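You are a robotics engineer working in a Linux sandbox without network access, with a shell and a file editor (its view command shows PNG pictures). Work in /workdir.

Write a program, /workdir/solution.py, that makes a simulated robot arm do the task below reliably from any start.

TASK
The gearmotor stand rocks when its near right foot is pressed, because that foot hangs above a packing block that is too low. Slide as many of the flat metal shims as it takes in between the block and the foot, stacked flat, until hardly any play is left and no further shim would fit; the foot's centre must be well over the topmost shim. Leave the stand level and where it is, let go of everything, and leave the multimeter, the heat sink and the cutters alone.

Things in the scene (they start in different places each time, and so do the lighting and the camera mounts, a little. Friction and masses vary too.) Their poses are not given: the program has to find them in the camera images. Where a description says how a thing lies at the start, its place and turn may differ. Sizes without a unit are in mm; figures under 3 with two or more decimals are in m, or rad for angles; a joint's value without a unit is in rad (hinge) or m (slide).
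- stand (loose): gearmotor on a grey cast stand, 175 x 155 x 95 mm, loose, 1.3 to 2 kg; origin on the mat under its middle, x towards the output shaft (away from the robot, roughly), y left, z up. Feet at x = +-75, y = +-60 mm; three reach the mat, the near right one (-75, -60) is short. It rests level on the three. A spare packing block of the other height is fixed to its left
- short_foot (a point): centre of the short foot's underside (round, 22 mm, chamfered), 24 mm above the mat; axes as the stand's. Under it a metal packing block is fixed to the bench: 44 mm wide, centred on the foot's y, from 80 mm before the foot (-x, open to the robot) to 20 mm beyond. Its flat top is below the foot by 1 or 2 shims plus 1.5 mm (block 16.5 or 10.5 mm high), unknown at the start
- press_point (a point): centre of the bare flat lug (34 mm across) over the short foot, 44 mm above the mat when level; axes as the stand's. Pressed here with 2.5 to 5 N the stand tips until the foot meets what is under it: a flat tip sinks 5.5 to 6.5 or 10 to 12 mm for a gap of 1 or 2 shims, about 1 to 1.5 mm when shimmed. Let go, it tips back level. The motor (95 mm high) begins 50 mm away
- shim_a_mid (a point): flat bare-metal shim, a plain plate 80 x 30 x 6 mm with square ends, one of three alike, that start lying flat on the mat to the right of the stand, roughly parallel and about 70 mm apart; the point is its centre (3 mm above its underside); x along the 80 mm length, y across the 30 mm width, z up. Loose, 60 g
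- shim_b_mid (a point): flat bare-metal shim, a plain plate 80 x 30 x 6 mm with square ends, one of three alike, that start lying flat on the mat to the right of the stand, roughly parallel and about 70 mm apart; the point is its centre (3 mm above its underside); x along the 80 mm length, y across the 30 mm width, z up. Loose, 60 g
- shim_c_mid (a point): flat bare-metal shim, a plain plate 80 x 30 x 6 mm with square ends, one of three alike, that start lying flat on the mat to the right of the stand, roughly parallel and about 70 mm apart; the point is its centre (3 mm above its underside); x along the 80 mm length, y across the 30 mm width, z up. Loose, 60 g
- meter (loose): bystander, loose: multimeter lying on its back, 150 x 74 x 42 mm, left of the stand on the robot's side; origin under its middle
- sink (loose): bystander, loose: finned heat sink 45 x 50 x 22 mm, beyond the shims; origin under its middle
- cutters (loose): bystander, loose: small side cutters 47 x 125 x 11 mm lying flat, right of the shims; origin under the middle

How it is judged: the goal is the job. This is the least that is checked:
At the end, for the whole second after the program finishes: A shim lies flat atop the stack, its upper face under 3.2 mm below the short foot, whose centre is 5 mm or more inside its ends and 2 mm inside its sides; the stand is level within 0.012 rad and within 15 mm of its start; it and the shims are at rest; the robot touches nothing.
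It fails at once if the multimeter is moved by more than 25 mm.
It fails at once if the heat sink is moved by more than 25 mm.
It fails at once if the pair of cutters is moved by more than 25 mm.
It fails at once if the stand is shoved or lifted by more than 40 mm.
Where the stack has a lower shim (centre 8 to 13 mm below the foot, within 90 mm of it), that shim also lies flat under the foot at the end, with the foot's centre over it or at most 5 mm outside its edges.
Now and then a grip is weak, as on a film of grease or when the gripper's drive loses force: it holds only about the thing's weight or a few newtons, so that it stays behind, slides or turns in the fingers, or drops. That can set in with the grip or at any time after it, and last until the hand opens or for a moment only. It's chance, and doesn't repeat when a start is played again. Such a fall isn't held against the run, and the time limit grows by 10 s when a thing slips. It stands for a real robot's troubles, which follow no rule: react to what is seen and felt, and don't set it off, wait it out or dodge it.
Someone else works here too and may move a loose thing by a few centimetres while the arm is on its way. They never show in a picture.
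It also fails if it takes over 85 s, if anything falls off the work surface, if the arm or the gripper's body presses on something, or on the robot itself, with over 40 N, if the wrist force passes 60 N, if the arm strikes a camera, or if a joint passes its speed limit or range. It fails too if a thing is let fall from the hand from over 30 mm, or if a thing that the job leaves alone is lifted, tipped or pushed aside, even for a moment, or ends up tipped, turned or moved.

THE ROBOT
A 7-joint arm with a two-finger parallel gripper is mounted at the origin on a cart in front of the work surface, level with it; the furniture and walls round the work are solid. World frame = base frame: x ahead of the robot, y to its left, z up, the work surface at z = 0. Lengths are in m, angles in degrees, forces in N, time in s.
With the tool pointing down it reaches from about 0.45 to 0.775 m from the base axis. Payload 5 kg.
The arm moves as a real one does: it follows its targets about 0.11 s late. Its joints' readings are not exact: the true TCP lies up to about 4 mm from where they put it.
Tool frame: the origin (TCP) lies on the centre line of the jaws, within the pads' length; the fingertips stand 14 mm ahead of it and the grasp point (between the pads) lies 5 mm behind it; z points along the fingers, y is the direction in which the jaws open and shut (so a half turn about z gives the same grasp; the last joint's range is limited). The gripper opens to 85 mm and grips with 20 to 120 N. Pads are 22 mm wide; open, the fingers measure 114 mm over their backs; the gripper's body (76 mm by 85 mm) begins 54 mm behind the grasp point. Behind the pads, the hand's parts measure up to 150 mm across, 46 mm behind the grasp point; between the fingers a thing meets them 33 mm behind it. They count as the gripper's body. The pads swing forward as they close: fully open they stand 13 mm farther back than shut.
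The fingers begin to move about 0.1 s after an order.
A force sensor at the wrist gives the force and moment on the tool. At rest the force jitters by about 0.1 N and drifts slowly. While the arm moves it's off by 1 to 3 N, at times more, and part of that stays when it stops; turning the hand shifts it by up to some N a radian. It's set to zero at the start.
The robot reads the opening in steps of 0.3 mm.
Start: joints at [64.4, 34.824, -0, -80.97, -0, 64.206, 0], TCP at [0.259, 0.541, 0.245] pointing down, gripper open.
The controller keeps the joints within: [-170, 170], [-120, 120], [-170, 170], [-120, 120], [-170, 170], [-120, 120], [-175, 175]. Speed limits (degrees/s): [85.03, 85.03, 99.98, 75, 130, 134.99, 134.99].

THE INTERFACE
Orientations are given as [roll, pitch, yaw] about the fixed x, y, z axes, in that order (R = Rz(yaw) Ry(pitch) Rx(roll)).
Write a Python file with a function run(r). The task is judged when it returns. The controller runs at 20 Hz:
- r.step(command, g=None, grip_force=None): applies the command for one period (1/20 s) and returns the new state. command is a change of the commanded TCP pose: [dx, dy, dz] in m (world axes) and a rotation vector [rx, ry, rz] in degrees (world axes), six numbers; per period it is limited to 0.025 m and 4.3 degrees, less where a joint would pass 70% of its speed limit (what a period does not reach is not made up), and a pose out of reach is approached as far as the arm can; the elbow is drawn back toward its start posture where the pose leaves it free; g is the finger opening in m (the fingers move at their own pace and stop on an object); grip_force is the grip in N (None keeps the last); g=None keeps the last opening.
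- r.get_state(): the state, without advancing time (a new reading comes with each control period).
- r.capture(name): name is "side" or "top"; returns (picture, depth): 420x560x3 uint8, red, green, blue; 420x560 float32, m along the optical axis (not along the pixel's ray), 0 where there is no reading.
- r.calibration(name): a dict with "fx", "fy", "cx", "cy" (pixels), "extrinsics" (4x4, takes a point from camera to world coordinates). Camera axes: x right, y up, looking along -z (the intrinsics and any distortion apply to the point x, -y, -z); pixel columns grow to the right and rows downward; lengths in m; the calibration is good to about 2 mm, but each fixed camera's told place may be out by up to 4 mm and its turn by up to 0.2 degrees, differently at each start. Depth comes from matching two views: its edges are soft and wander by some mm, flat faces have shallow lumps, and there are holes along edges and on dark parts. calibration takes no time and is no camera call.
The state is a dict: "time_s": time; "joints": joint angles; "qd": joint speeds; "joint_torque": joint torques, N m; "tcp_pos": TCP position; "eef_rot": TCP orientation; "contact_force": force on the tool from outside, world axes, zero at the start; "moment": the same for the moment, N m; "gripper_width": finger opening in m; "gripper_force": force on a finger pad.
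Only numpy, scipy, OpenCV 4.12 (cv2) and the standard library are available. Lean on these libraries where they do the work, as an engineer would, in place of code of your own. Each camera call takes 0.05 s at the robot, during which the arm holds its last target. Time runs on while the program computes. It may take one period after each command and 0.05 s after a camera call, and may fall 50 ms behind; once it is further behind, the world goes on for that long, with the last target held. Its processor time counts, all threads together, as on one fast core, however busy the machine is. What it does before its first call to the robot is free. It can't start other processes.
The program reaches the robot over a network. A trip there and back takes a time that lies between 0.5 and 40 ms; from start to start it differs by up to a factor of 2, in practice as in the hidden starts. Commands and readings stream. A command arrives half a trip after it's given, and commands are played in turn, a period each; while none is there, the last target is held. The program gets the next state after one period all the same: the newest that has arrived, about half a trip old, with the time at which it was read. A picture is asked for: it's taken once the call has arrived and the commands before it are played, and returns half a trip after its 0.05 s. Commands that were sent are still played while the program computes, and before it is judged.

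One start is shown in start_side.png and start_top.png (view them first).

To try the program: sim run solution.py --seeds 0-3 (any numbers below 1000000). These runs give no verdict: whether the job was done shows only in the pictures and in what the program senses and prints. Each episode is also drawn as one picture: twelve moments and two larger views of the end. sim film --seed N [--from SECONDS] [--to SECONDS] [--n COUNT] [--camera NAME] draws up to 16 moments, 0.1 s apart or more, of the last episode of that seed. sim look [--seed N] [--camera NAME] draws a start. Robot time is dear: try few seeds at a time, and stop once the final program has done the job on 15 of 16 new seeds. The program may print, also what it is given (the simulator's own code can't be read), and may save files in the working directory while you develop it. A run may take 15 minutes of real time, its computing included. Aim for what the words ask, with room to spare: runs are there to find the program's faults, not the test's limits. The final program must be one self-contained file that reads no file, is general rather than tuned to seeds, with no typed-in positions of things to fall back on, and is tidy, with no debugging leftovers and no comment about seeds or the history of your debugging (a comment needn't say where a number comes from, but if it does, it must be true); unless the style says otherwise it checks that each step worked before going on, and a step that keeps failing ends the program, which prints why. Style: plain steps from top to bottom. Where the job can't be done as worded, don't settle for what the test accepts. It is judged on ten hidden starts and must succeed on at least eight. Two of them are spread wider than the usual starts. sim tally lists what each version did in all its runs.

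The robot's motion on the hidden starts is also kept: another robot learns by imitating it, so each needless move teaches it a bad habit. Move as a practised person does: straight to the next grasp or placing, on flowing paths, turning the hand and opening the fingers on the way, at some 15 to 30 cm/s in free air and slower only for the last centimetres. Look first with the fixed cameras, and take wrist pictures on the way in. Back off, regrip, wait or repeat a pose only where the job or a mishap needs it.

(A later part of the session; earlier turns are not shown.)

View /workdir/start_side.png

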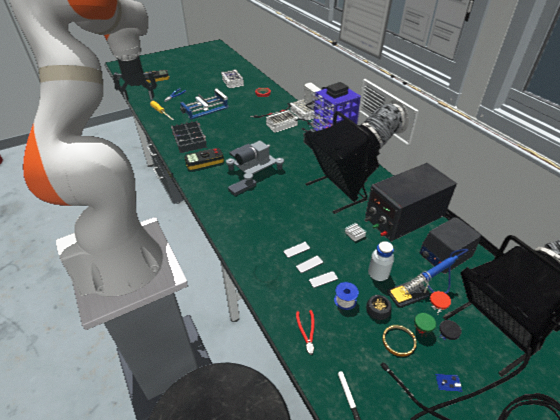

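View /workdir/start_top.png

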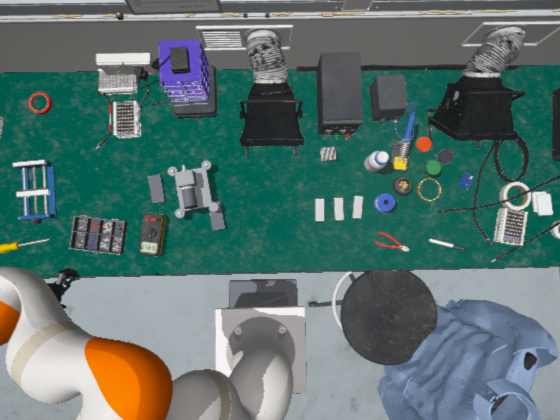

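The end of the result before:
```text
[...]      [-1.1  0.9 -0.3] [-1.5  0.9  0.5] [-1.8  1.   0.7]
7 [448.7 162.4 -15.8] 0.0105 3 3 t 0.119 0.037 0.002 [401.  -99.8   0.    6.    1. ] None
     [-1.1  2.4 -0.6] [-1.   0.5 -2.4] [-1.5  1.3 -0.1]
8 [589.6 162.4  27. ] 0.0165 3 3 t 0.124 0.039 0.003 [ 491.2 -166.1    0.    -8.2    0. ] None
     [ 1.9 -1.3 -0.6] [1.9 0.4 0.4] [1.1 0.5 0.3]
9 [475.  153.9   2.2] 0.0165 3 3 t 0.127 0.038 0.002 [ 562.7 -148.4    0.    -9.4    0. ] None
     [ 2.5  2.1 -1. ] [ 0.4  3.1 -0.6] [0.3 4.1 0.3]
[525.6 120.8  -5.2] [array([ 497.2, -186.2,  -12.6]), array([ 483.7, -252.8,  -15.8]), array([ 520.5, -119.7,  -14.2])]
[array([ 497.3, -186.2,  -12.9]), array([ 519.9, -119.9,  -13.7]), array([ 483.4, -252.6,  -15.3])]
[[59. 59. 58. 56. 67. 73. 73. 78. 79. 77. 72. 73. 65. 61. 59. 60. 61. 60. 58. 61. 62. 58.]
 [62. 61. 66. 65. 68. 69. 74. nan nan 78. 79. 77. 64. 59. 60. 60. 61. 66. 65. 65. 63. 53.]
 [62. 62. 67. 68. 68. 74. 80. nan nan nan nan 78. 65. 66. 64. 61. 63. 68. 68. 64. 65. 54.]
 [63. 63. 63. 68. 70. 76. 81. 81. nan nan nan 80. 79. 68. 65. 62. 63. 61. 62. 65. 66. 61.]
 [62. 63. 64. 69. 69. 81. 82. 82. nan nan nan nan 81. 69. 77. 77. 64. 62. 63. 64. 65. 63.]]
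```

```bash
cd /workdir; cat > hook.py <<'E'

# ---- development harness
import pickle as _pk, os as _os
_run=run
class _R:
    def __init__(s,r): s.r=r;s.log=[];s.pics=[];s.t=0;s.cal={}
    def get_state(s): return s.r.get_state()
    def calibration(s,n): s.cal[n]=s.r.calibration(n);return s.cal[n]
    def capture(s,n):
        p=s.r.capture(n);s.pics.append((n,s.t,p));return p
    def step(s,c,g=None,f=None):
        g=_fault(s,g)
        st=s.r.step(c,g,f);s.t=st['time_s'];s.log.append((np.array(c),g,st));return st
def _fault(s,g): return g
_fd=Arm.feel_down
def _feel(self,lo,rb):
    z0=self.pose[2];t=_fd(self,lo,rb);print('  t%.1f feel from %.1f to %.1f: %s  xyerr %s'%(self.r.t,z0*1e3,lo*1e3,t and round(t*1e3,2),np.round((self.measured()-self.pose)[[0,1,3,4]]*1e3,1)));return t
Arm.feel_down=_feel
_ft=Camera.fit
def _fit(self,e,p,reaches=(3,1.5),keep_yaw=False):
    q,g=_ft(self,e,p,reaches,keep_yaw)
    if keep_yaw and self.r.t>0: print('  t%.1f fit'%self.r.t,np.round(to_local(np.array(p),q)*1e3,1),'good %.2f ends %.2f'%(g.mean(),g[e[:,3]==0].mean()))
    return q,g
Camera.fit=_fit
_cg=choose_grasp
def choose_grasp(b):
    g=_cg(b);print('  t%.1f choose'%b.side.r.t,np.round(g.pose*[1e3,1e3,0,57.3,57.3],1),'of',len(b.shims),'stand',np.round(b.stand*[1e3,1e3,57.3]));_B[:]=[b];return g
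_B=[]
_sd=set_down
def set_down(a,b,g):
    _sd(a,b,g);print('  block_error %.2f'%(b.block_error*1e3))
def run(r):
    R=_R(r);tag='%06x'%int.from_bytes(_os.urandom(3),'big');print('tag',tag)
    try:
        _run(R);_after(R)
    finally:
        _pk.dump((R.log,R.pics,R.cal),open(f'data/r_{tag}.pkl','wb'))
def _after(R): pass
E
cat solution.py hook.py > dev.py; sim run dev.py --seeds 0-3
```

```text
seed 0: ran (11.65 s, 0.07 s of it while the program computed)
  peaks (forces smoothed over 0.04 s; joint_speed as a share of its limit): {'wrist_N': 14.96, 'joint_speed': 0.3}
  printed:
    tag 726c5f
    the block is 16.5 mm high: the gap takes 1 shim(s)
      t0.0 choose [544.7 -70.9   0.   -7.8   0. ] of 3 stand [548. 196.  31.]
      t3.3 choose [543.4 -73.7   0.   -7.2   0. ] of 3 stand [548. 196.  31.]
      t5.1 feel from 2.0 to -10.0: -2.62  xyerr [ 0.  -0.1  0.   0. ]
      t5.5 fit [0.5 0.6] good 0.76 ends 1.00
      t8.4 feel from 21.1 to 15.6: 18.44  xyerr [-0.  -0.   0.   0.1]
      block_error -0.14
      t10.3 fit [-1.1  2.2] good 0.79 ends 0.88
    shim 1 is in: the foot's centre is 15 mm from its end and 2 mm off its middle line
    done: no further shim would fit
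seed 1: ran (11.62 s, 0.07 s of it while the program computed)
  peaks (forces smoothed over 0.04 s; joint_speed as a share of its limit): {'wrist_N': 18.18, 'joint_speed': 0.35}
  printed:
    tag f6d716
    the block is 16.5 mm high: the gap takes 1 shim(s)
      t0.0 choose [ 511.2 -117.2    0.   -14.1    0. ] of 3 stand [526. 121.  -5.]
      t3.4 choose [ 511.  -117.6    0.   -13.7    0. ] of 3 stand [526. 121.  -5.]
      t5.2 feel from 2.0 to -10.0: -2.66  xyerr [ 0.1  0.  -0.   0. ]
      t5.6 fit [-0.2  2.7] good 0.92 ends 1.00
      t8.4 feel from 21.0 to 15.5: 18.38  xyerr [-0.   0.   0.   0.2]
      block_error -0.16
      t10.2 fit [-1.6  1.7] good 0.68 ends 0.88
    shim 1 is in: the foot's centre is 14 mm from its end and 2 mm off its middle line
    done: no further shim would fit
seed 2: ran (17.93 s, 0.07 s of it while the program computed)
  peaks (forces smoothed over 0.04 s; joint_speed as a share of its limit): {'wrist_N': 21.81, 'joint_speed': 0.43}
  printed:
    tag f0cd2e
    the block is 10.5 mm high: the gap takes 2 shim(s)
      t0.0 choose [471.7 -51.4   0.    5.9   0. ] of 3 stand [493. 145. -24.]
      t3.0 choose [472.  -50.9   0.    6.6   0. ] of 3 stand [493. 145. -24.]
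      t4.9 feel from 2.0 to -10.0: -2.88  xyerr [ 0.  -0.  -0.1  0.1]
      t5.3 fit [-1.8  2.9] good 0.55 ends 0.62
      t8.0 feel from 14.8 to 9.3: 12.36  xyerr [-0.1  0.  -0.   0.2]
      block_error 0.04
      t9.7 fit [-4.4  4.4] good 0.96 ends 1.00
    shim 1 is in: the foot's centre is 12 mm from its end and 4 mm off its middle line
      t9.7 choose [ 482.6 -122.9    0.     3.2    0. ] of 2 stand [493. 142. -24.]
      t11.0 choose [ 481.1 -122.5    0.     2.9    0. ] of 2 stand [493. 142. -24.]
      t12.1 fit [0.4 0. ] good 0.66 ends 0.81
      t14.8 feel from 20.9 to 19.0: None  xyerr [-0.1  0.   0.1  0.1]
      block_error 0.04
      t16.6 fit [-4.3  5. ] good 0.96 ends 1.00
    shim 2 is in: the foot's centre is 12 mm from its end and 5 mm off its middle line
    done: no further shim would fit
seed 3: ran (18.6 s, 0.06 s of it while the program computed)
  peaks (forces smoothed over 0.04 s; joint_speed as a share of its limit): {'wrist_N': 15.75, 'joint_speed': 0.3}
  printed:
    tag f574eb
    the block is 10.5 mm high: the gap takes 2 shim(s)
      t0.0 choose [592.5 -49.5   0.   -8.8   0. ] of 3 stand [635.  73.  11.]
      t3.3 choose [592.2 -51.7   0.   -8.7   0. ] of 3 stand [635.  73.  11.]
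      t5.0 feel from 2.0 to -10.0: -2.4  xyerr [ 0.1 -0.   0.1 -0. ]
      t5.4 fit [-0.6 -2.7] good 0.79 ends 0.94
      t7.8 feel from 15.3 to 9.8: 12.68  xyerr [0.1 0.  0.2 0. ]
      block_error -0.12
      t9.5 fit [-1.9 -0.9] good 0.64 ends 1.00
    shim 1 is in: the foot's centre is 14 mm from its end and 1 mm off its middle line
      t9.5 choose [ 586.8 -113.8    0.   -15.3    0. ] of 2 stand [635.  75.  11.]
      t10.5 choose [ 585.9 -115.1    0.   -16.3    0. ] of 2 stand [635.  75.  11.]
      t11.6 fit [1.  0.5] good 0.74 ends 1.00
      t13.9 feel from 21.2 to 19.3: None  xyerr [-0.   0.   0.1  0. ]
      block_error -0.12
      t15.7 fit [-5.6  1.5] good 0.54 ends 0.75
    mishap: the shim is not seen in its place under the foot
    shim 2 is in: seen from above, it does not stick out
    done: no further shim would fit
seed 0 drawn, picture: /workdir/pics/film_16_0.png
seed 1 drawn, picture: /workdir/pics/film_16_1.png
seed 2 drawn, picture: /workdir/pics/film_16_2.png
seed 3 drawn, picture: /workdir/pics/film_16_3.png
4 run
```

View /workdir/pics/film_16_2.png

```bash
cd /workdir; cat > show.py <<'E'
import pickle,sys,numpy as np,cv2,solution as S
class R:
    def __init__(s,tag):
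        s.log,s.pics,s.cal=pickle.load(open(f'data/r_{tag}.pkl','rb'));s.cur={'top':s.pics[0][2],'side':s.pics[1][2]}
    def calibration(s,n):return s.cal[n]
    def capture(s,n):return s.cur[n]
def crop(cam,P,pts=None,Z=10,w=24,h=16):
    c=cam.pixels(np.array(P)).astype(int)
    im=cv2.resize(cam.colour[c[1]-h:c[1]+h,c[0]-w:c[0]+w,::-1],None,fx=Z,fy=Z,interpolation=cv2.INTER_CUBIC)
    if pts is not None:
        for x in cam.pixels(pts):cv2.circle(im,tuple(((x-c+(w,h)+.5)*Z).round().astype(int)),1,(0,0,255))
    return im
if __name__=='__main__':
  ims=[]
  for tag in sys.argv[1:]:
    r=R(tag);b=S.Bench(r)
    for n,t,p in r.pics[2:]:
        st=[l[2] for l in r.log if l[2]['time_s']==t][0];P=st['tcp_pos']
        near=np.linalg.norm(P[:2]-b.stand[:2])<.06
        r.cur[n]=p;cam=getattr(b,n);cam.look()
        if n=='top' or (near and st['gripper_width']>.035):
            rim=S.plate_edges(S.NOSE_HOME-.08,-.022,.03,b.stack_top()+.006,False)
            ims.append(crop(cam,S.to_world(b.stand,[-.03,0,.02]),S.to_world(b.stand,rim[:,:3])));b.seated=min(b.seated+1,b.needed-1)
        elif P[2]<.03:
            ims.append(crop(cam,[*P[:2],0],S.to_world(np.r_[P[:2],np.radians(st['eef_rot'][2])],S.shim_edges(0)[:,:3]+[.01,0,0])))
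  ims+=[ims[0]*0]*(-len(ims)%4)
  cv2.imwrite('o.png',np.vstack([np.hstack(ims[i:i+4]) for i in range(0,len(ims),4)]))
E
python3 show.py 726c5f f6d716 f0cd2e f574eb
```

View /workdir/o.png

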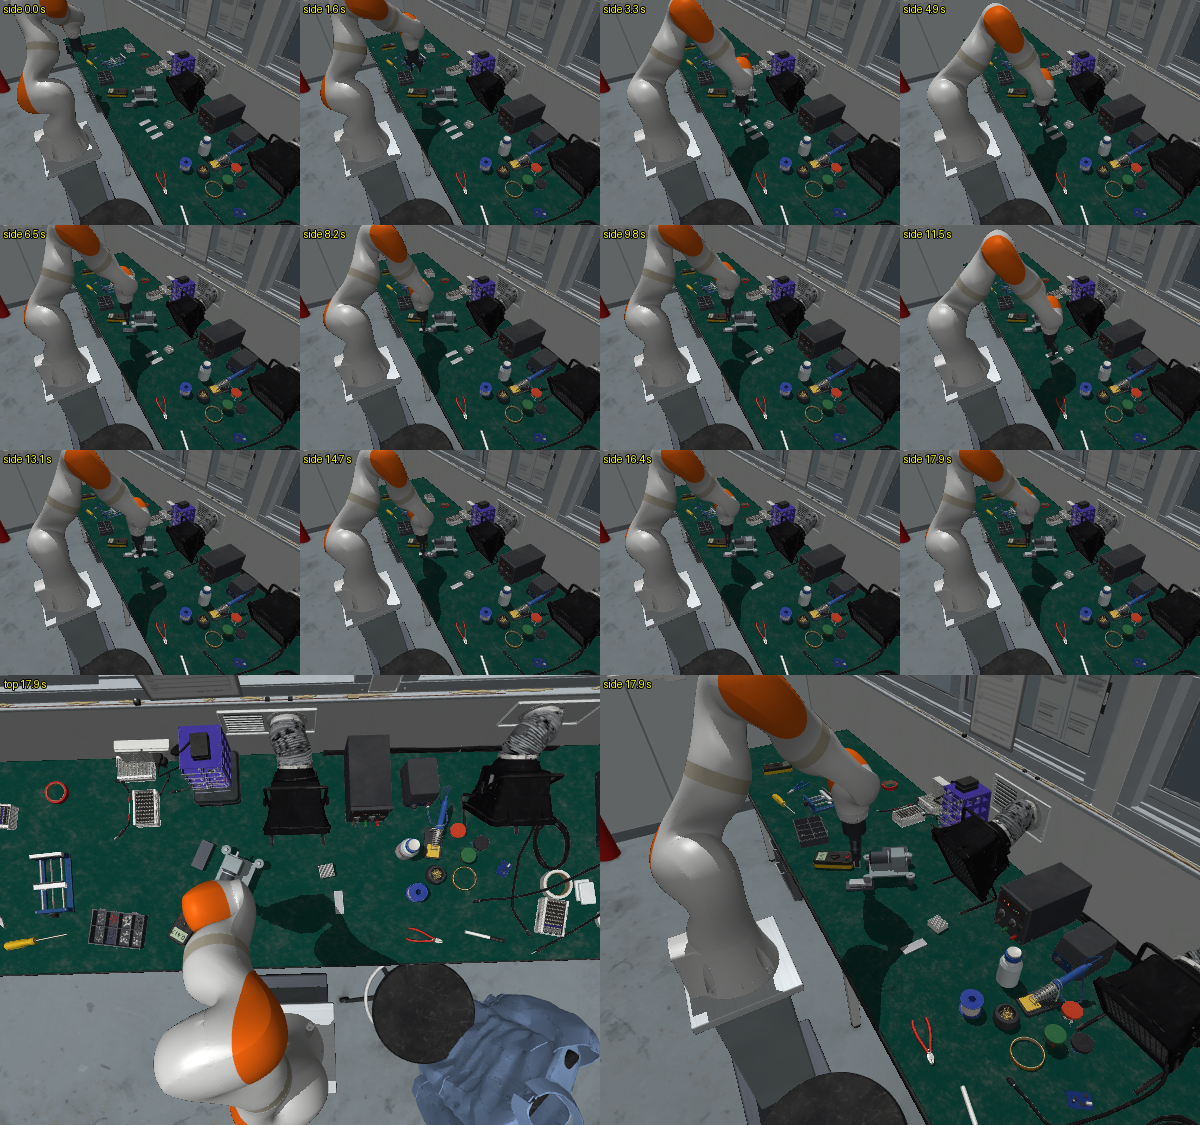

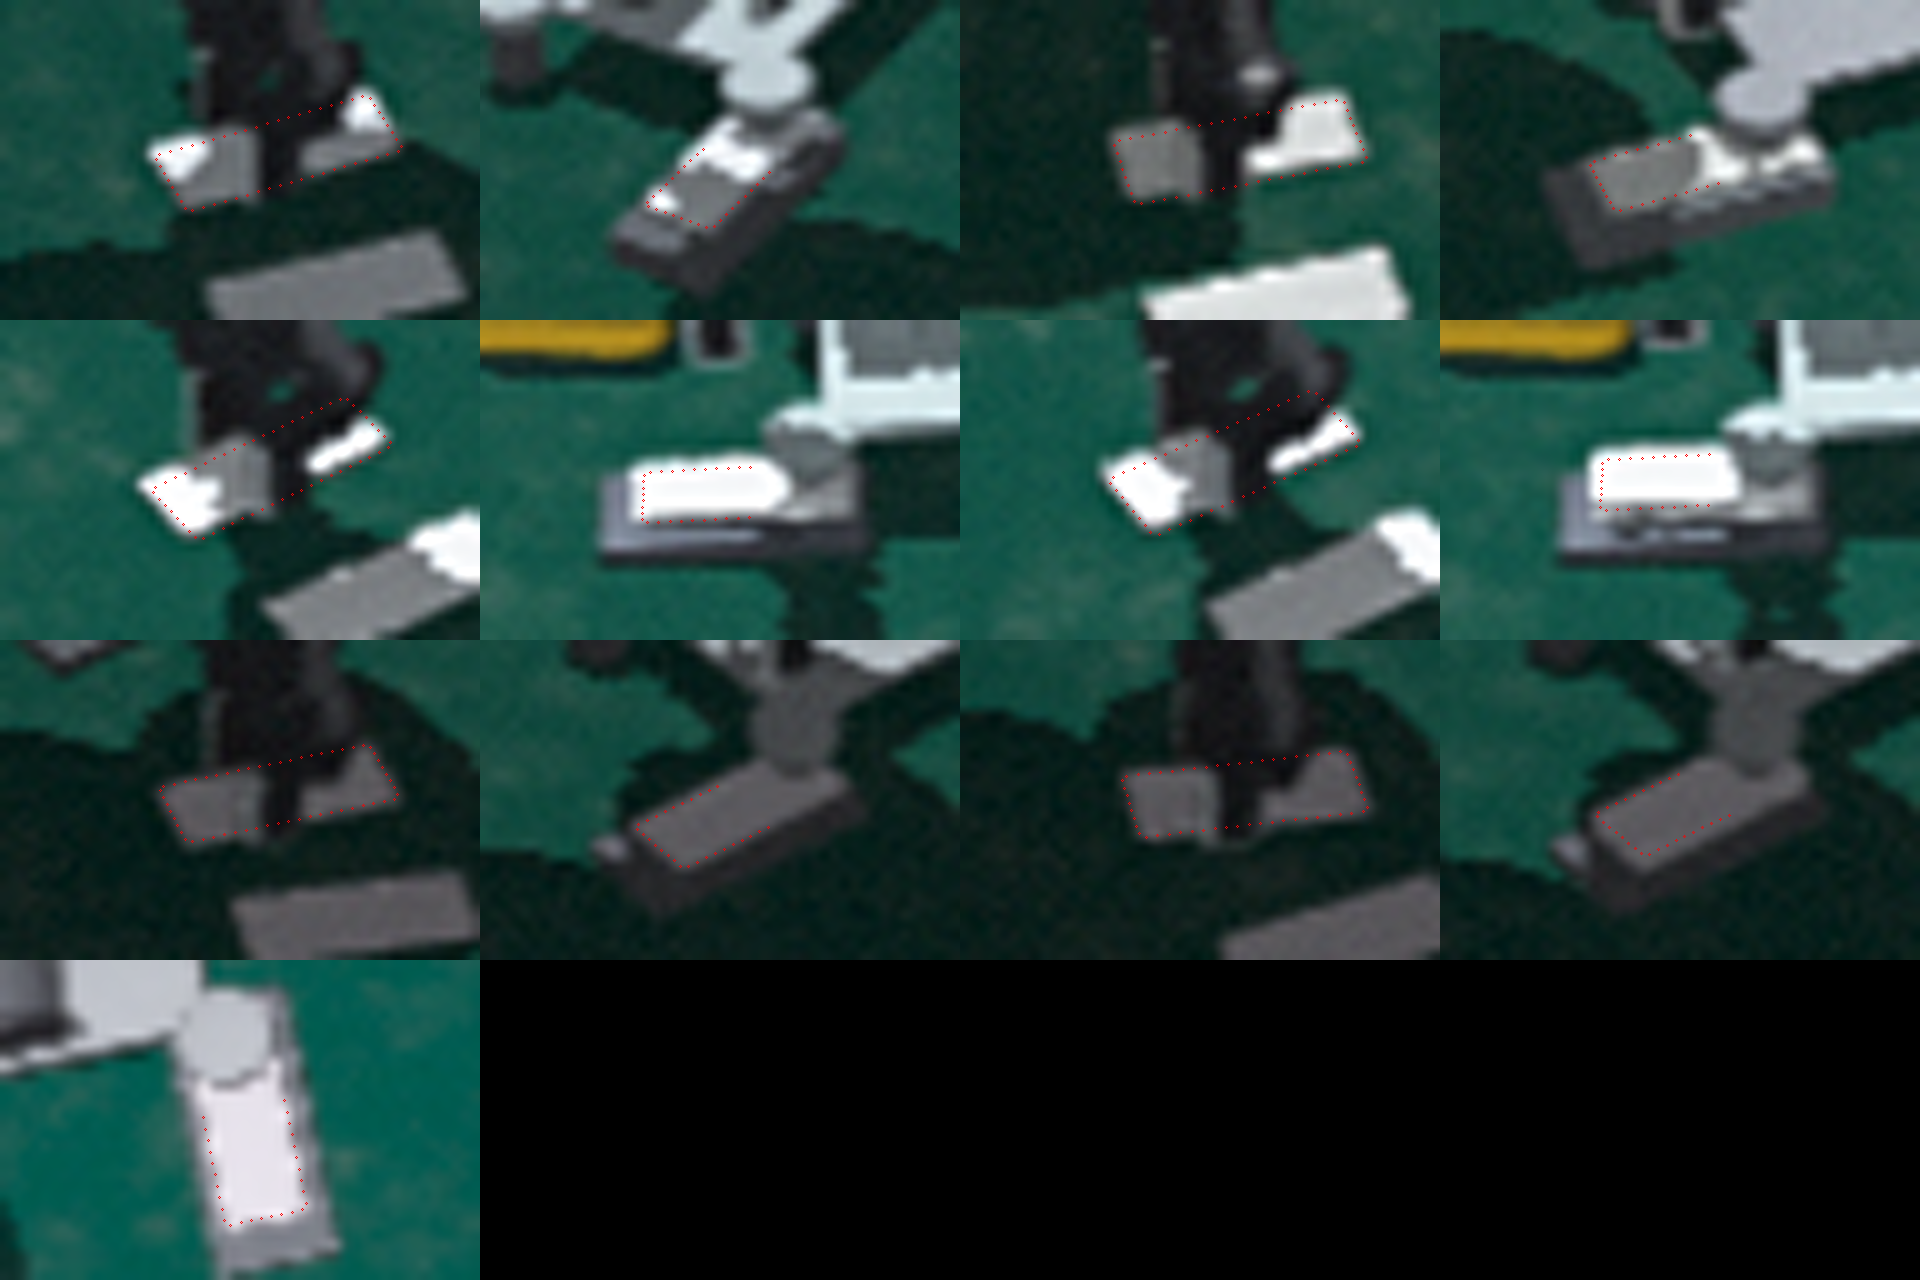

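```bash
cd /workdir; python3 - <<'E'
s=open('solution.py').read()
s=s.replace('''        return pose, found & (np.abs(result.fun) < 0.6)
''','''        return pose, found * np.exp(-(result.fun / 0.6) ** 2)

    def fit_shim(self, edges, pose, reaches, keep_yaw=False, layers=1):
        """As fit, for a shim or a stack. In some lights the sides look like the top face, and then
        the edges that face the camera show lower down."""
        to_camera = to_local(pose, self.place)
        facing = edges[:, 4] * to_camera[0] - edges[:, 3] * to_camera[1] > 0
        fits = [self.fit(edges - np.outer(facing, [0, 0, n * SHIM_T, 0, 0]), pose, reaches, keep_yaw)
                for n in range(layers + 1)]
        return max(fits, key=lambda fit: fit[1].mean())
''').replace("return pose, np.zeros(len(edges), bool)","return pose, np.zeros(len(edges))").replace("whether the picture bears it out.","how well the picture bears it out (0 to 1).")
s=s.replace("camera.fit(shim_edges(0), np.r_[plan[best][:2], yaws[best]], (2, 1.5))","camera.fit_shim(shim_edges(0), np.r_[plan[best][:2], yaws[best]], (2, 1.5))")
s=s.replace("bench.side.fit(edges, np.r_[to_world(hand, [grasp.behind, 0]), hand[2]], (2.5, 1.5), keep_yaw=True)","bench.side.fit_shim(edges, np.r_[to_world(hand, [grasp.behind, 0]), hand[2]], (2.5, 1.5),\n                                     keep_yaw=True)")
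s=s.replace("bench.side.fit(rim, bench.stand, (1.5, 1.25), keep_yaw=True)","bench.side.fit_shim(rim, bench.stand, (1.5, 1.25), keep_yaw=True, layers=bench.seated + 1)")
s=s.replace("not good[edges[:, 3] == 0].any()","good[edges[:, 3] == 0].mean() < 0.2")
s=s.replace("(red - 50) / 25","(red - 35) / 20").replace("falls.max(axis=1) > 12","falls.max(axis=1) > 7")
s=s.replace("deeper < -0.005 or abs(aside) > 0.006","deeper < -0.007 or abs(aside) > 0.007").replace("-0.023, 0.016","-0.023, 0.017").replace("at_height(grasp.pose, 0.002)","at_height(grasp.pose, 0.0015)")
open('solution.py','w').write(s)
h=open('hook.py').read()
h=h.replace("_ft=Camera.fit\n","_ft=Camera.fit_shim\n").replace("Camera.fit=_fit","Camera.fit_shim=_fit").replace("reaches=(3,1.5),keep_yaw=False):","reaches=(3,1.5),keep_yaw=False,layers=1):").replace("reaches,keep_yaw)","reaches,keep_yaw,layers)")
h=h.replace("def _after(R): pass",'''PRESS=False
def _after(R):
    b=_B[0];print('  end t %.1f'%R.t)
    for _ in range(6):R.step(np.zeros(6))
    a=Arm(R)
    if PRESS:
        a.opening=0;p=np.r_[b.stand[:2],.09,b.stand[2],0];a.move(at_height(a.pose,.1),p,at_height(p,b.mat_z+.048))
        for _ in range(10):a.step(a.pose)
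        f0=a.forces[-1][2];L=[]
        while a.forces[-1][2]-f0<9 and a.pose[2]>.028:
            a.step(a.pose-[0,0,.0002,0,0]);L.append((a.measured()[2],a.forces[-1][2]-f0))
        L=np.array(L);print('  PRESS sink %.1f mm'%(1e3*(L[L[:,1]>1][0,0]-L[-1,0])))
    a.move(at_height(a.pose,.19),round_base(a.pose,.25,.19),max_force=50)
    for _ in range(4):a.step(a.pose)
    b.top.look();st=b.top.fit(lug_edges(),b.stand)[0]
    rim=plate_edges(NOSE_HOME-SHIM_L,-.022,SHIM_W,b.block+b.needed*SHIM_T,closed=False)
    P=to_world(st,grid((-.1,-.02),(-.03,.0301),.0005,b.block+b.needed*SHIM_T));I=b.top.sample(b.top.red,P)
    m=I>.8*np.percentile(I,90);w=m[100:140].mean(0);ys=np.arange(-.03,.0301,.0005)
    print('  TOP nose %.1f aside %.1f width %.1f  stand moved'%(80-20-m[:,50:70].mean(1).sum()*.5,(w@ys)/w.sum()*1e3,w.sum()*.5),np.round((st-b.stand)*[1e3,1e3,57.3],1))''')
open('hook.py','w').write(h)
E
OMP_NUM_THREADS=1 python3 off.py | head -20; cat solution.py hook.py | sed 's/^PRESS=False/PRESS=True/' > dev.py; sim run dev.py --seeds 2-9 | grep -v drawn
```

```text
0 [525.6 121.   -5.3] 0.0165 3 3 t 0.128 0.049 0.003 [ 511.2 -117.2    0.   -14.3    0. ] None
     [-0.4  2.  -0.4] [-0.3  2.  -0.3] [ 0.4  1.8 -0.7]
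1 [547.5 196.4  30.9] 0.0165 3 3 t 0.141 0.058 0.002 [544.2 -70.8   0.   -8.4   0. ] None
     [ 0.8  1.4 -0.7] [ 1.   1.3 -0.4] [ 1.   2.2 -0.5]
2 [634.5  72.4  11. ] 0.0105 3 3 t 0.122 0.046 0.002 [592.8 -49.1   0.   -8.7   0. ] None
     [ 1.4  4.  -0.4] [ 1.8  4.3 -0.7] [1.5 3.7 2. ]
3 [492.8 144.6 -24.4] 0.0105 3 3 t 0.115 0.044 0.002 [472.4 -46.8   0.    5.3   0. ] None
     [1.4 1.1 1.5] [2.1 1.3 3. ] [ 1.6  1.8 -1.3]
4 [550.6 222.    9.3] 0.0165 3 3 t 0.124 0.051 0.003 [506.7 -22.    0.   -6.6   0. ] None
     [ 1.8 -0.1  0.5] [1.3 1.2 1.1] [2.2 0.8 0.3]
5 [549.3 240.5  14.1] 0.0105 3 3 t 0.124 0.046 0.002 [518.3 -96.6   0.    5.2   0. ] None
     [ 1.6 -1.1 -0.2] [ 3.5  1.8 -0.2] [ 1.4 -1.2 -1.7]
6 [443.  138.3 -15.5] 0.0165 3 3 t 0.120 0.047 0.004 [505.3 -30.3   0.   -9.3   4. ] None
     [ 0.4  4.1 -0.2] [0.4 4.  0.2] [0.1 3.8 1.6]
7 [448.7 162.4 -15.8] 0.0105 3 3 t 0.117 0.046 0.003 [402.6 -96.7   0.    6.4   1. ] None
     [ 0.2  4.7 -0.1] [ 0.8  4.1 -1.5] [0.2 4.3 0.8]
8 [589.6 162.4  27. ] 0.0165 3 3 t 0.122 0.045 0.002 [ 492.6 -163.3    0.    -8.5    0. ] None
     [ 1.7 -0.3 -0.6] [1.8 0.3 0.8] [ 2.5  3.  -0.5]
9 [475.  153.9   2.2] 0.0165 3 3 t 0.120 0.043 0.002 [ 564.6 -146.7    0.    -9.1    0. ] None
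     [ 2.5  5.1 -0. ] [ 2.   5.5 -0.7] [1.8 5.8 0.6]
seed 2: ran (22.52 s, 0.13 s of it while the program computed)
  peaks (forces smoothed over 0.04 s; joint_speed as a share of its limit): {'wrist_N': 20.6, 'joint_speed': 0.43}
  printed:
    tag 893f73
    the block is 10.5 mm high: the gap takes 2 shim(s)
      t0.0 choose [472.2 -46.9   0.    5.4   0. ] of 3 stand [493. 145. -24.]
      t3.1 choose [472.4 -47.5   0.    6.    0. ] of 3 stand [493. 145. -24.]
      t4.8 feel from 1.5 to -10.0: -2.84  xyerr [ 0.1 -0.  -0.  -0. ]
      t5.2 fit [0.  8.1] good 0.62 ends 0.70
      t7.9 feel from 14.9 to 9.4: 12.41  xyerr [ 0.   0.  -0.1  0.1]
      block_error 0.05
      t9.6 fit [-2.5  2.9] good 0.82 ends 0.96
    shim 1 is in: the foot's centre is 15 mm from its end and 3 mm off its middle line
      t9.6 choose [ 483.9 -126.3    0.     3.9    0. ] of 2 stand [494. 136. -24.]
      t10.9 choose [ 483.9 -126.     0.     4.2    0. ] of 2 stand [494. 136. -24.]
      t12.0 fit [ 0.4 -0.8] good 0.58 ends 0.62
      t14.7 feel from 20.9 to 19.0: None  xyerr [-0.  -0.   0.1  0. ]
      block_error 0.05
      t16.5 fit [-5.   0.1] good 0.85 ends 0.98
    shim 2 is in: the foot's centre is 12 mm from its end and 0 mm off its middle line
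    done: no further shim would fit
      end t 16.5
      PRESS sink 1.4 mm
      TOP nose 14.3 aside 0.6 width 29.6  stand moved [-0.3 -0.2 -0.1]
seed 3: ran (29.68 s, 0.07 s of it while the program computed)
  peaks (forces smoothed over 0.04 s; joint_speed as a share of its limit): {'wrist_N': 15.9, 'joint_speed': 0.39}
  printed:
    tag 03379a
    the block is 10.5 mm high: the gap takes 2 shim(s)
      t0.0 choose [592.6 -49.2   0.   -8.8   0. ] of 3 stand [635.  72.  11.]
      t3.3 choose [593.7 -47.7   0.   -8.7   0. ] of 3 stand [635.  72.  11.]
      t4.9 feel from 1.5 to -10.0: -2.41  xyerr [ 0.  -0.1 -0.1  0.2]
      t5.3 fit [0.1 2.7] good 0.73 ends 0.93
    mishap: the shim slipped out of the fingers
      t7.7 choose [592.9 -49.6   0.   -8.8   0. ] of 3 stand [634.  70.  11.]
      t9.0 choose [593.6 -48.2   0.   -8.3   0. ] of 3 stand [634.  70.  11.]
      t10.1 fit [ 0.  -0.2] good 0.73 ends 0.93
      t12.4 feel from 15.3 to 9.8: 12.65  xyerr [ 0.  -0.   0.1  0.2]
      block_error -0.14
      t14.2 fit [-0.3 -0.7] good 0.95 ends 0.93
    shim 1 is in: the foot's centre is 17 mm from its end and 1 mm off its middle line
      t14.2 choose [ 586.2 -118.7    0.   -15.3    0. ] of 2 stand [634.  70.  11.]
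      t15.2 choose [ 587.1 -117.2    0.   -15.2    0. ] of 2 stand [634.  70.  11.]
      t16.2 fit [-0.3  0.8] good 0.76 ends 0.93
    mishap: the shim slipped out of the fingers
      t17.8 choose [ 586.9 -117.7    0.   -14.7    0. ] of 2 stand [634.  69.  11.]
      t17.8 choose [ 586.9 -117.7    0.   -14.7    0. ] of 2 stand [634.  69.  11.]
      t19.1 fit [-0.3  0. ] good 0.79 ends 0.97
      t21.7 feel from 21.3 to 15.8: 18.6  xyerr [-0.   0.   0.1  0.2]
      block_error -0.19
      t23.6 fit [-0.4 -1.8] good 0.89 ends 0.91
    shim 2 is in: the foot's centre is 17 mm from its end and 2 mm off its middle line
    done: no further shim would fit
      end t 23.6
      PRESS sink 1.5 mm
      TOP nose 12.8 aside -3.3 width 29.3  stand moved [ 0.5 -1.   0.6]
seed 4: ran (23.72 s, 0.29 s of it while the program computed)
  peaks (forces smoothed over 0.04 s; joint_speed as a share of its limit): {'wrist_N': 15.82, 'joint_speed': 0.36}
  printed:
    tag 189986
    the block is 10.5 mm high: the gap takes 2 shim(s)
      t0.0 choose [518.6 -96.7   0.    5.    0. ] of 3 stand [549. 241.  14.]
      t3.3 choose [519.9 -94.6   0.    4.9   0. ] of 3 stand [549. 241.  14.]
      t5.0 feel from 1.5 to -10.0: -2.63  xyerr [ 0.1 -0.  -0.1 -0.1]
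      t5.4 fit [0.5 3.7] good 0.60 ends 0.77
      t8.3 feel from 15.1 to 9.6: 12.63  xyerr [ 0.   0.  -0.1  0.1]
      block_error 0.06
      t10.0 fit [-0.8  0.4] good 0.93 ends 0.86
    shim 1 is in: the foot's centre is 16 mm from its end and 0 mm off its middle line
      t10.0 choose [ 535.1 -171.5    0.     7.5    0. ] of 2 stand [550. 237.  14.]
      t11.8 choose [ 537.7 -169.2    0.     8.     0. ] of 2 stand [550. 237.  14.]
      t12.9 fit [-0.  -1.2] good 0.56 ends 0.59
      t15.9 feel from 21.1 to 19.2: None  xyerr [-0.  -0.  -0.1  0. ]
      block_error 0.06
      t17.6 fit [-0.8  0. ] good 0.86 ends 0.57
    shim 2 is in: the foot's centre is 16 mm from its end and 0 mm off its middle line
    done: no further shim would fit
      end t 17.6
      PRESS sink 1.4 mm
      TOP nose 13.2 aside 0.0 width 29.4  stand moved [-0.1 -0.2 -0.1]
seed 5: ran (16.06 s, 0.08 s of it while the program computed)
  peaks (forces smoothed over 0.04 s; joint_speed as a share of its limit): {'wrist_N': 30.19, 'joint_speed': 0.36}
  printed:
    tag 066b0a
    the block is 16.5 mm high: the gap takes 1 shim(s)
      t0.0 choose [506.6 -22.3   0.   -6.7   0. ] of 3 stand [551. 222.   9.]
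      t3.1 choose [504.8 -25.9   0.   -7.4   0. ] of 3 stand [551. 222.   9.]
      t4.8 feel from 1.5 to -10.0: -2.79  xyerr [-0.  -0.  -0.   0.2]
      t5.2 fit [1.3 5.3] good 0.81 ends 0.94
      t8.2 feel from 20.9 to 15.4: 17.49  xyerr [ 0.1  0.  -0.1  0.1]
      block_error -0.92
      t10.1 fit [-3.7 -1.4] good 0.82 ends 0.97
    shim 1 is in: the foot's centre is 13 mm from its end and 1 mm off its middle line
    done: no further shim would fit
      end t 10.1
      PRESS sink 1.4 mm
      TOP nose 15.8 aside -1.0 width 29.0  stand moved [-0.1 -0.5  0.1]
seed 6: ran (18.77 s, 0.07 s of it while the program computed)
  peaks (forces smoothed over 0.04 s; joint_speed as a share of its limit): {'wrist_N': 26.04, 'joint_speed': 0.35}
  printed:
    tag 612126
    the block is 16.5 mm high: the gap takes 1 shim(s)
      t0.0 choose [505.1 -30.2   0.   -9.4   4. ] of 3 stand [443. 138. -16.]
      t3.1 choose [505.  -30.9   0.   -7.5   4. ] of 3 stand [443. 138. -16.]
      t4.9 feel from 1.5 to -10.0: -3.11  xyerr [-0.   0.  -0.   0.2]
      t5.3 fit [0.2 6.2] good 0.72 ends 0.97
    mishap: the shim slipped out of the fingers
      t6.8 choose [504.4 -31.6   0.   -5.5   4.5] of 3 stand [442. 132. -16.]
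      t6.8 choose [504.4 -31.6   0.   -5.5   4.5] of 3 stand [442. 132. -16.]
      t8.1 fit [0.3 0.1] good 0.71 ends 0.93
      t10.9 feel from 20.6 to 15.1: 17.72  xyerr [-0.   0.   0.   0.2]
      block_error -0.36
      t12.7 fit [-1.1 -0.5] good 0.91 ends 0.92
    shim 1 is in: the foot's centre is 16 mm from its end and 0 mm off its middle line
    done: no further shim would fit
      end t 12.7
      PRESS sink 1.4 mm
      TOP nose 16.9 aside -3.2 width 29.6  stand moved [-0.1 -0.3  0.2]
seed 7: ran (22.99 s, 0.07 s of it while the program computed)
  peaks (forces smoothed over 0.04 s; joint_speed as a share of its limit): {'wrist_N': 20.55, 'joint_speed': 0.48}
  printed:
    tag 4afd2e
    the block is 10.5 mm high: the gap takes 2 shim(s)
      t0.0 choose [402.7 -96.6   0.    5.7   1. ] of 3 stand [449. 162. -16.]
      t3.1 choose [402.3 -97.9   0.    6.4   1. ] of 3 stand [449. 162. -16.]
      t4.9 feel from 1.5 to -10.0: -3.15  xyerr [ 0.1 -0.1 -0.2 -0. ]
      t5.3 fit [0.5 4.8] good 0.66 ends 0.80
      t8.2 feel from 14.5 to 9.0: 12.1  xyerr [ 0.  -0.  -0.2  0.2]
      block_error 0.05
      t9.9 fit [-3.4  0.5] good 0.89 ends 0.92
    shim 1 is in: the foot's centre is 14 mm from its end and 1 mm off its middle line
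      t9.9 choose [ 417.7 -169.     0.     2.7    0. ] of 2 stand [449. 158. -16.]
      t11.4 choose [ 417.4 -170.2    0.     2.3    0. ] of 2 stand [449. 158. -16.]
      t12.4 fit [-0.   0.7] good 0.64 ends 0.76
      t15.2 feel from 20.6 to 18.7: None  xyerr [ 0.  -0.  -0.1  0. ]
      block_error 0.05
      t17.0 fit [-2.6 -0.7] good 0.83 ends 0.81
    shim 2 is in: the foot's centre is 14 mm from its end and 1 mm off its middle line
    done: no further shim would fit
      end t 17.0
      PRESS sink 1.5 mm
      TOP nose 14.9 aside -3.4 width 29.7  stand moved [-0.1  0.2 -0.1]
seed 8: ran (16.87 s, 0.07 s of it while the program computed)
  peaks (forces smoothed over 0.04 s; joint_speed as a share of its limit): {'wrist_N': 21.11, 'joint_speed': 0.34}
  printed:
    tag 2891cd
    the block is 16.5 mm high: the gap takes 1 shim(s)
      t0.0 choose [ 564.6 -146.8    0.    -9.3    0. ] of 3 stand [475. 154.   2.]
      t3.6 choose [ 564.3 -147.7    0.    -8.8    0. ] of 3 stand [475. 154.   2.]
      t5.2 feel from 1.5 to -10.0: -2.41  xyerr [ 0.  -0.  -0.  -0.1]
      t5.6 fit [0.1 2.5] good 0.69 ends 0.83
      t8.8 feel from 21.3 to 15.8: 18.37  xyerr [-0.   0.   0.1  0. ]
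      block_error -0.42
      t10.7 fit [-0.4 -0.8] good 0.90 ends 0.93
    shim 1 is in: the foot's centre is 17 mm from its end and 1 mm off its middle line
    done: no further shim would fit
      end t 10.7
      PRESS sink 1.5 mm
      TOP nose 15.1 aside -3.9 width 28.8  stand moved [ 0.1  0.1 -0. ]
seed 9: ran (16.87 s, 0.08 s of it while the program computed)
  peaks (forces smoothed over 0.04 s; joint_speed as a share of its limit): {'wrist_N': 15.84, 'joint_speed': 0.37}
  printed:
    tag 72594f
    the block is 16.5 mm high: the gap takes 1 shim(s)
      t0.0 choose [ 492.4 -163.6    0.    -7.8    0. ] of 3 stand [590. 162.  27.]
      t3.6 choose [ 491.5 -166.5    0.    -7.5    0. ] of 3 stand [590. 162.  27.]
      t5.3 feel from 1.5 to -10.0: -2.66  xyerr [ 0.  -0.1 -0.1 -0.1]
      t5.7 fit [1.1 8.2] good 0.69 ends 0.95
      t8.9 feel from 21.0 to 15.5: 17.48  xyerr [ 0.2  0.1  0.1 -0.5]
      block_error -1.06
      t10.8 fit [-3.3 -0.1] good 0.86 ends 0.94
    shim 1 is in: the foot's centre is 14 mm from its end and 0 mm off its middle line
    done: no further shim would fit
      end t 10.8
      PRESS sink 1.4 mm
      TOP nose 11.2 aside -2.1 width 29.1  stand moved [ 0.7 -0.3  0.2]
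8 run
```

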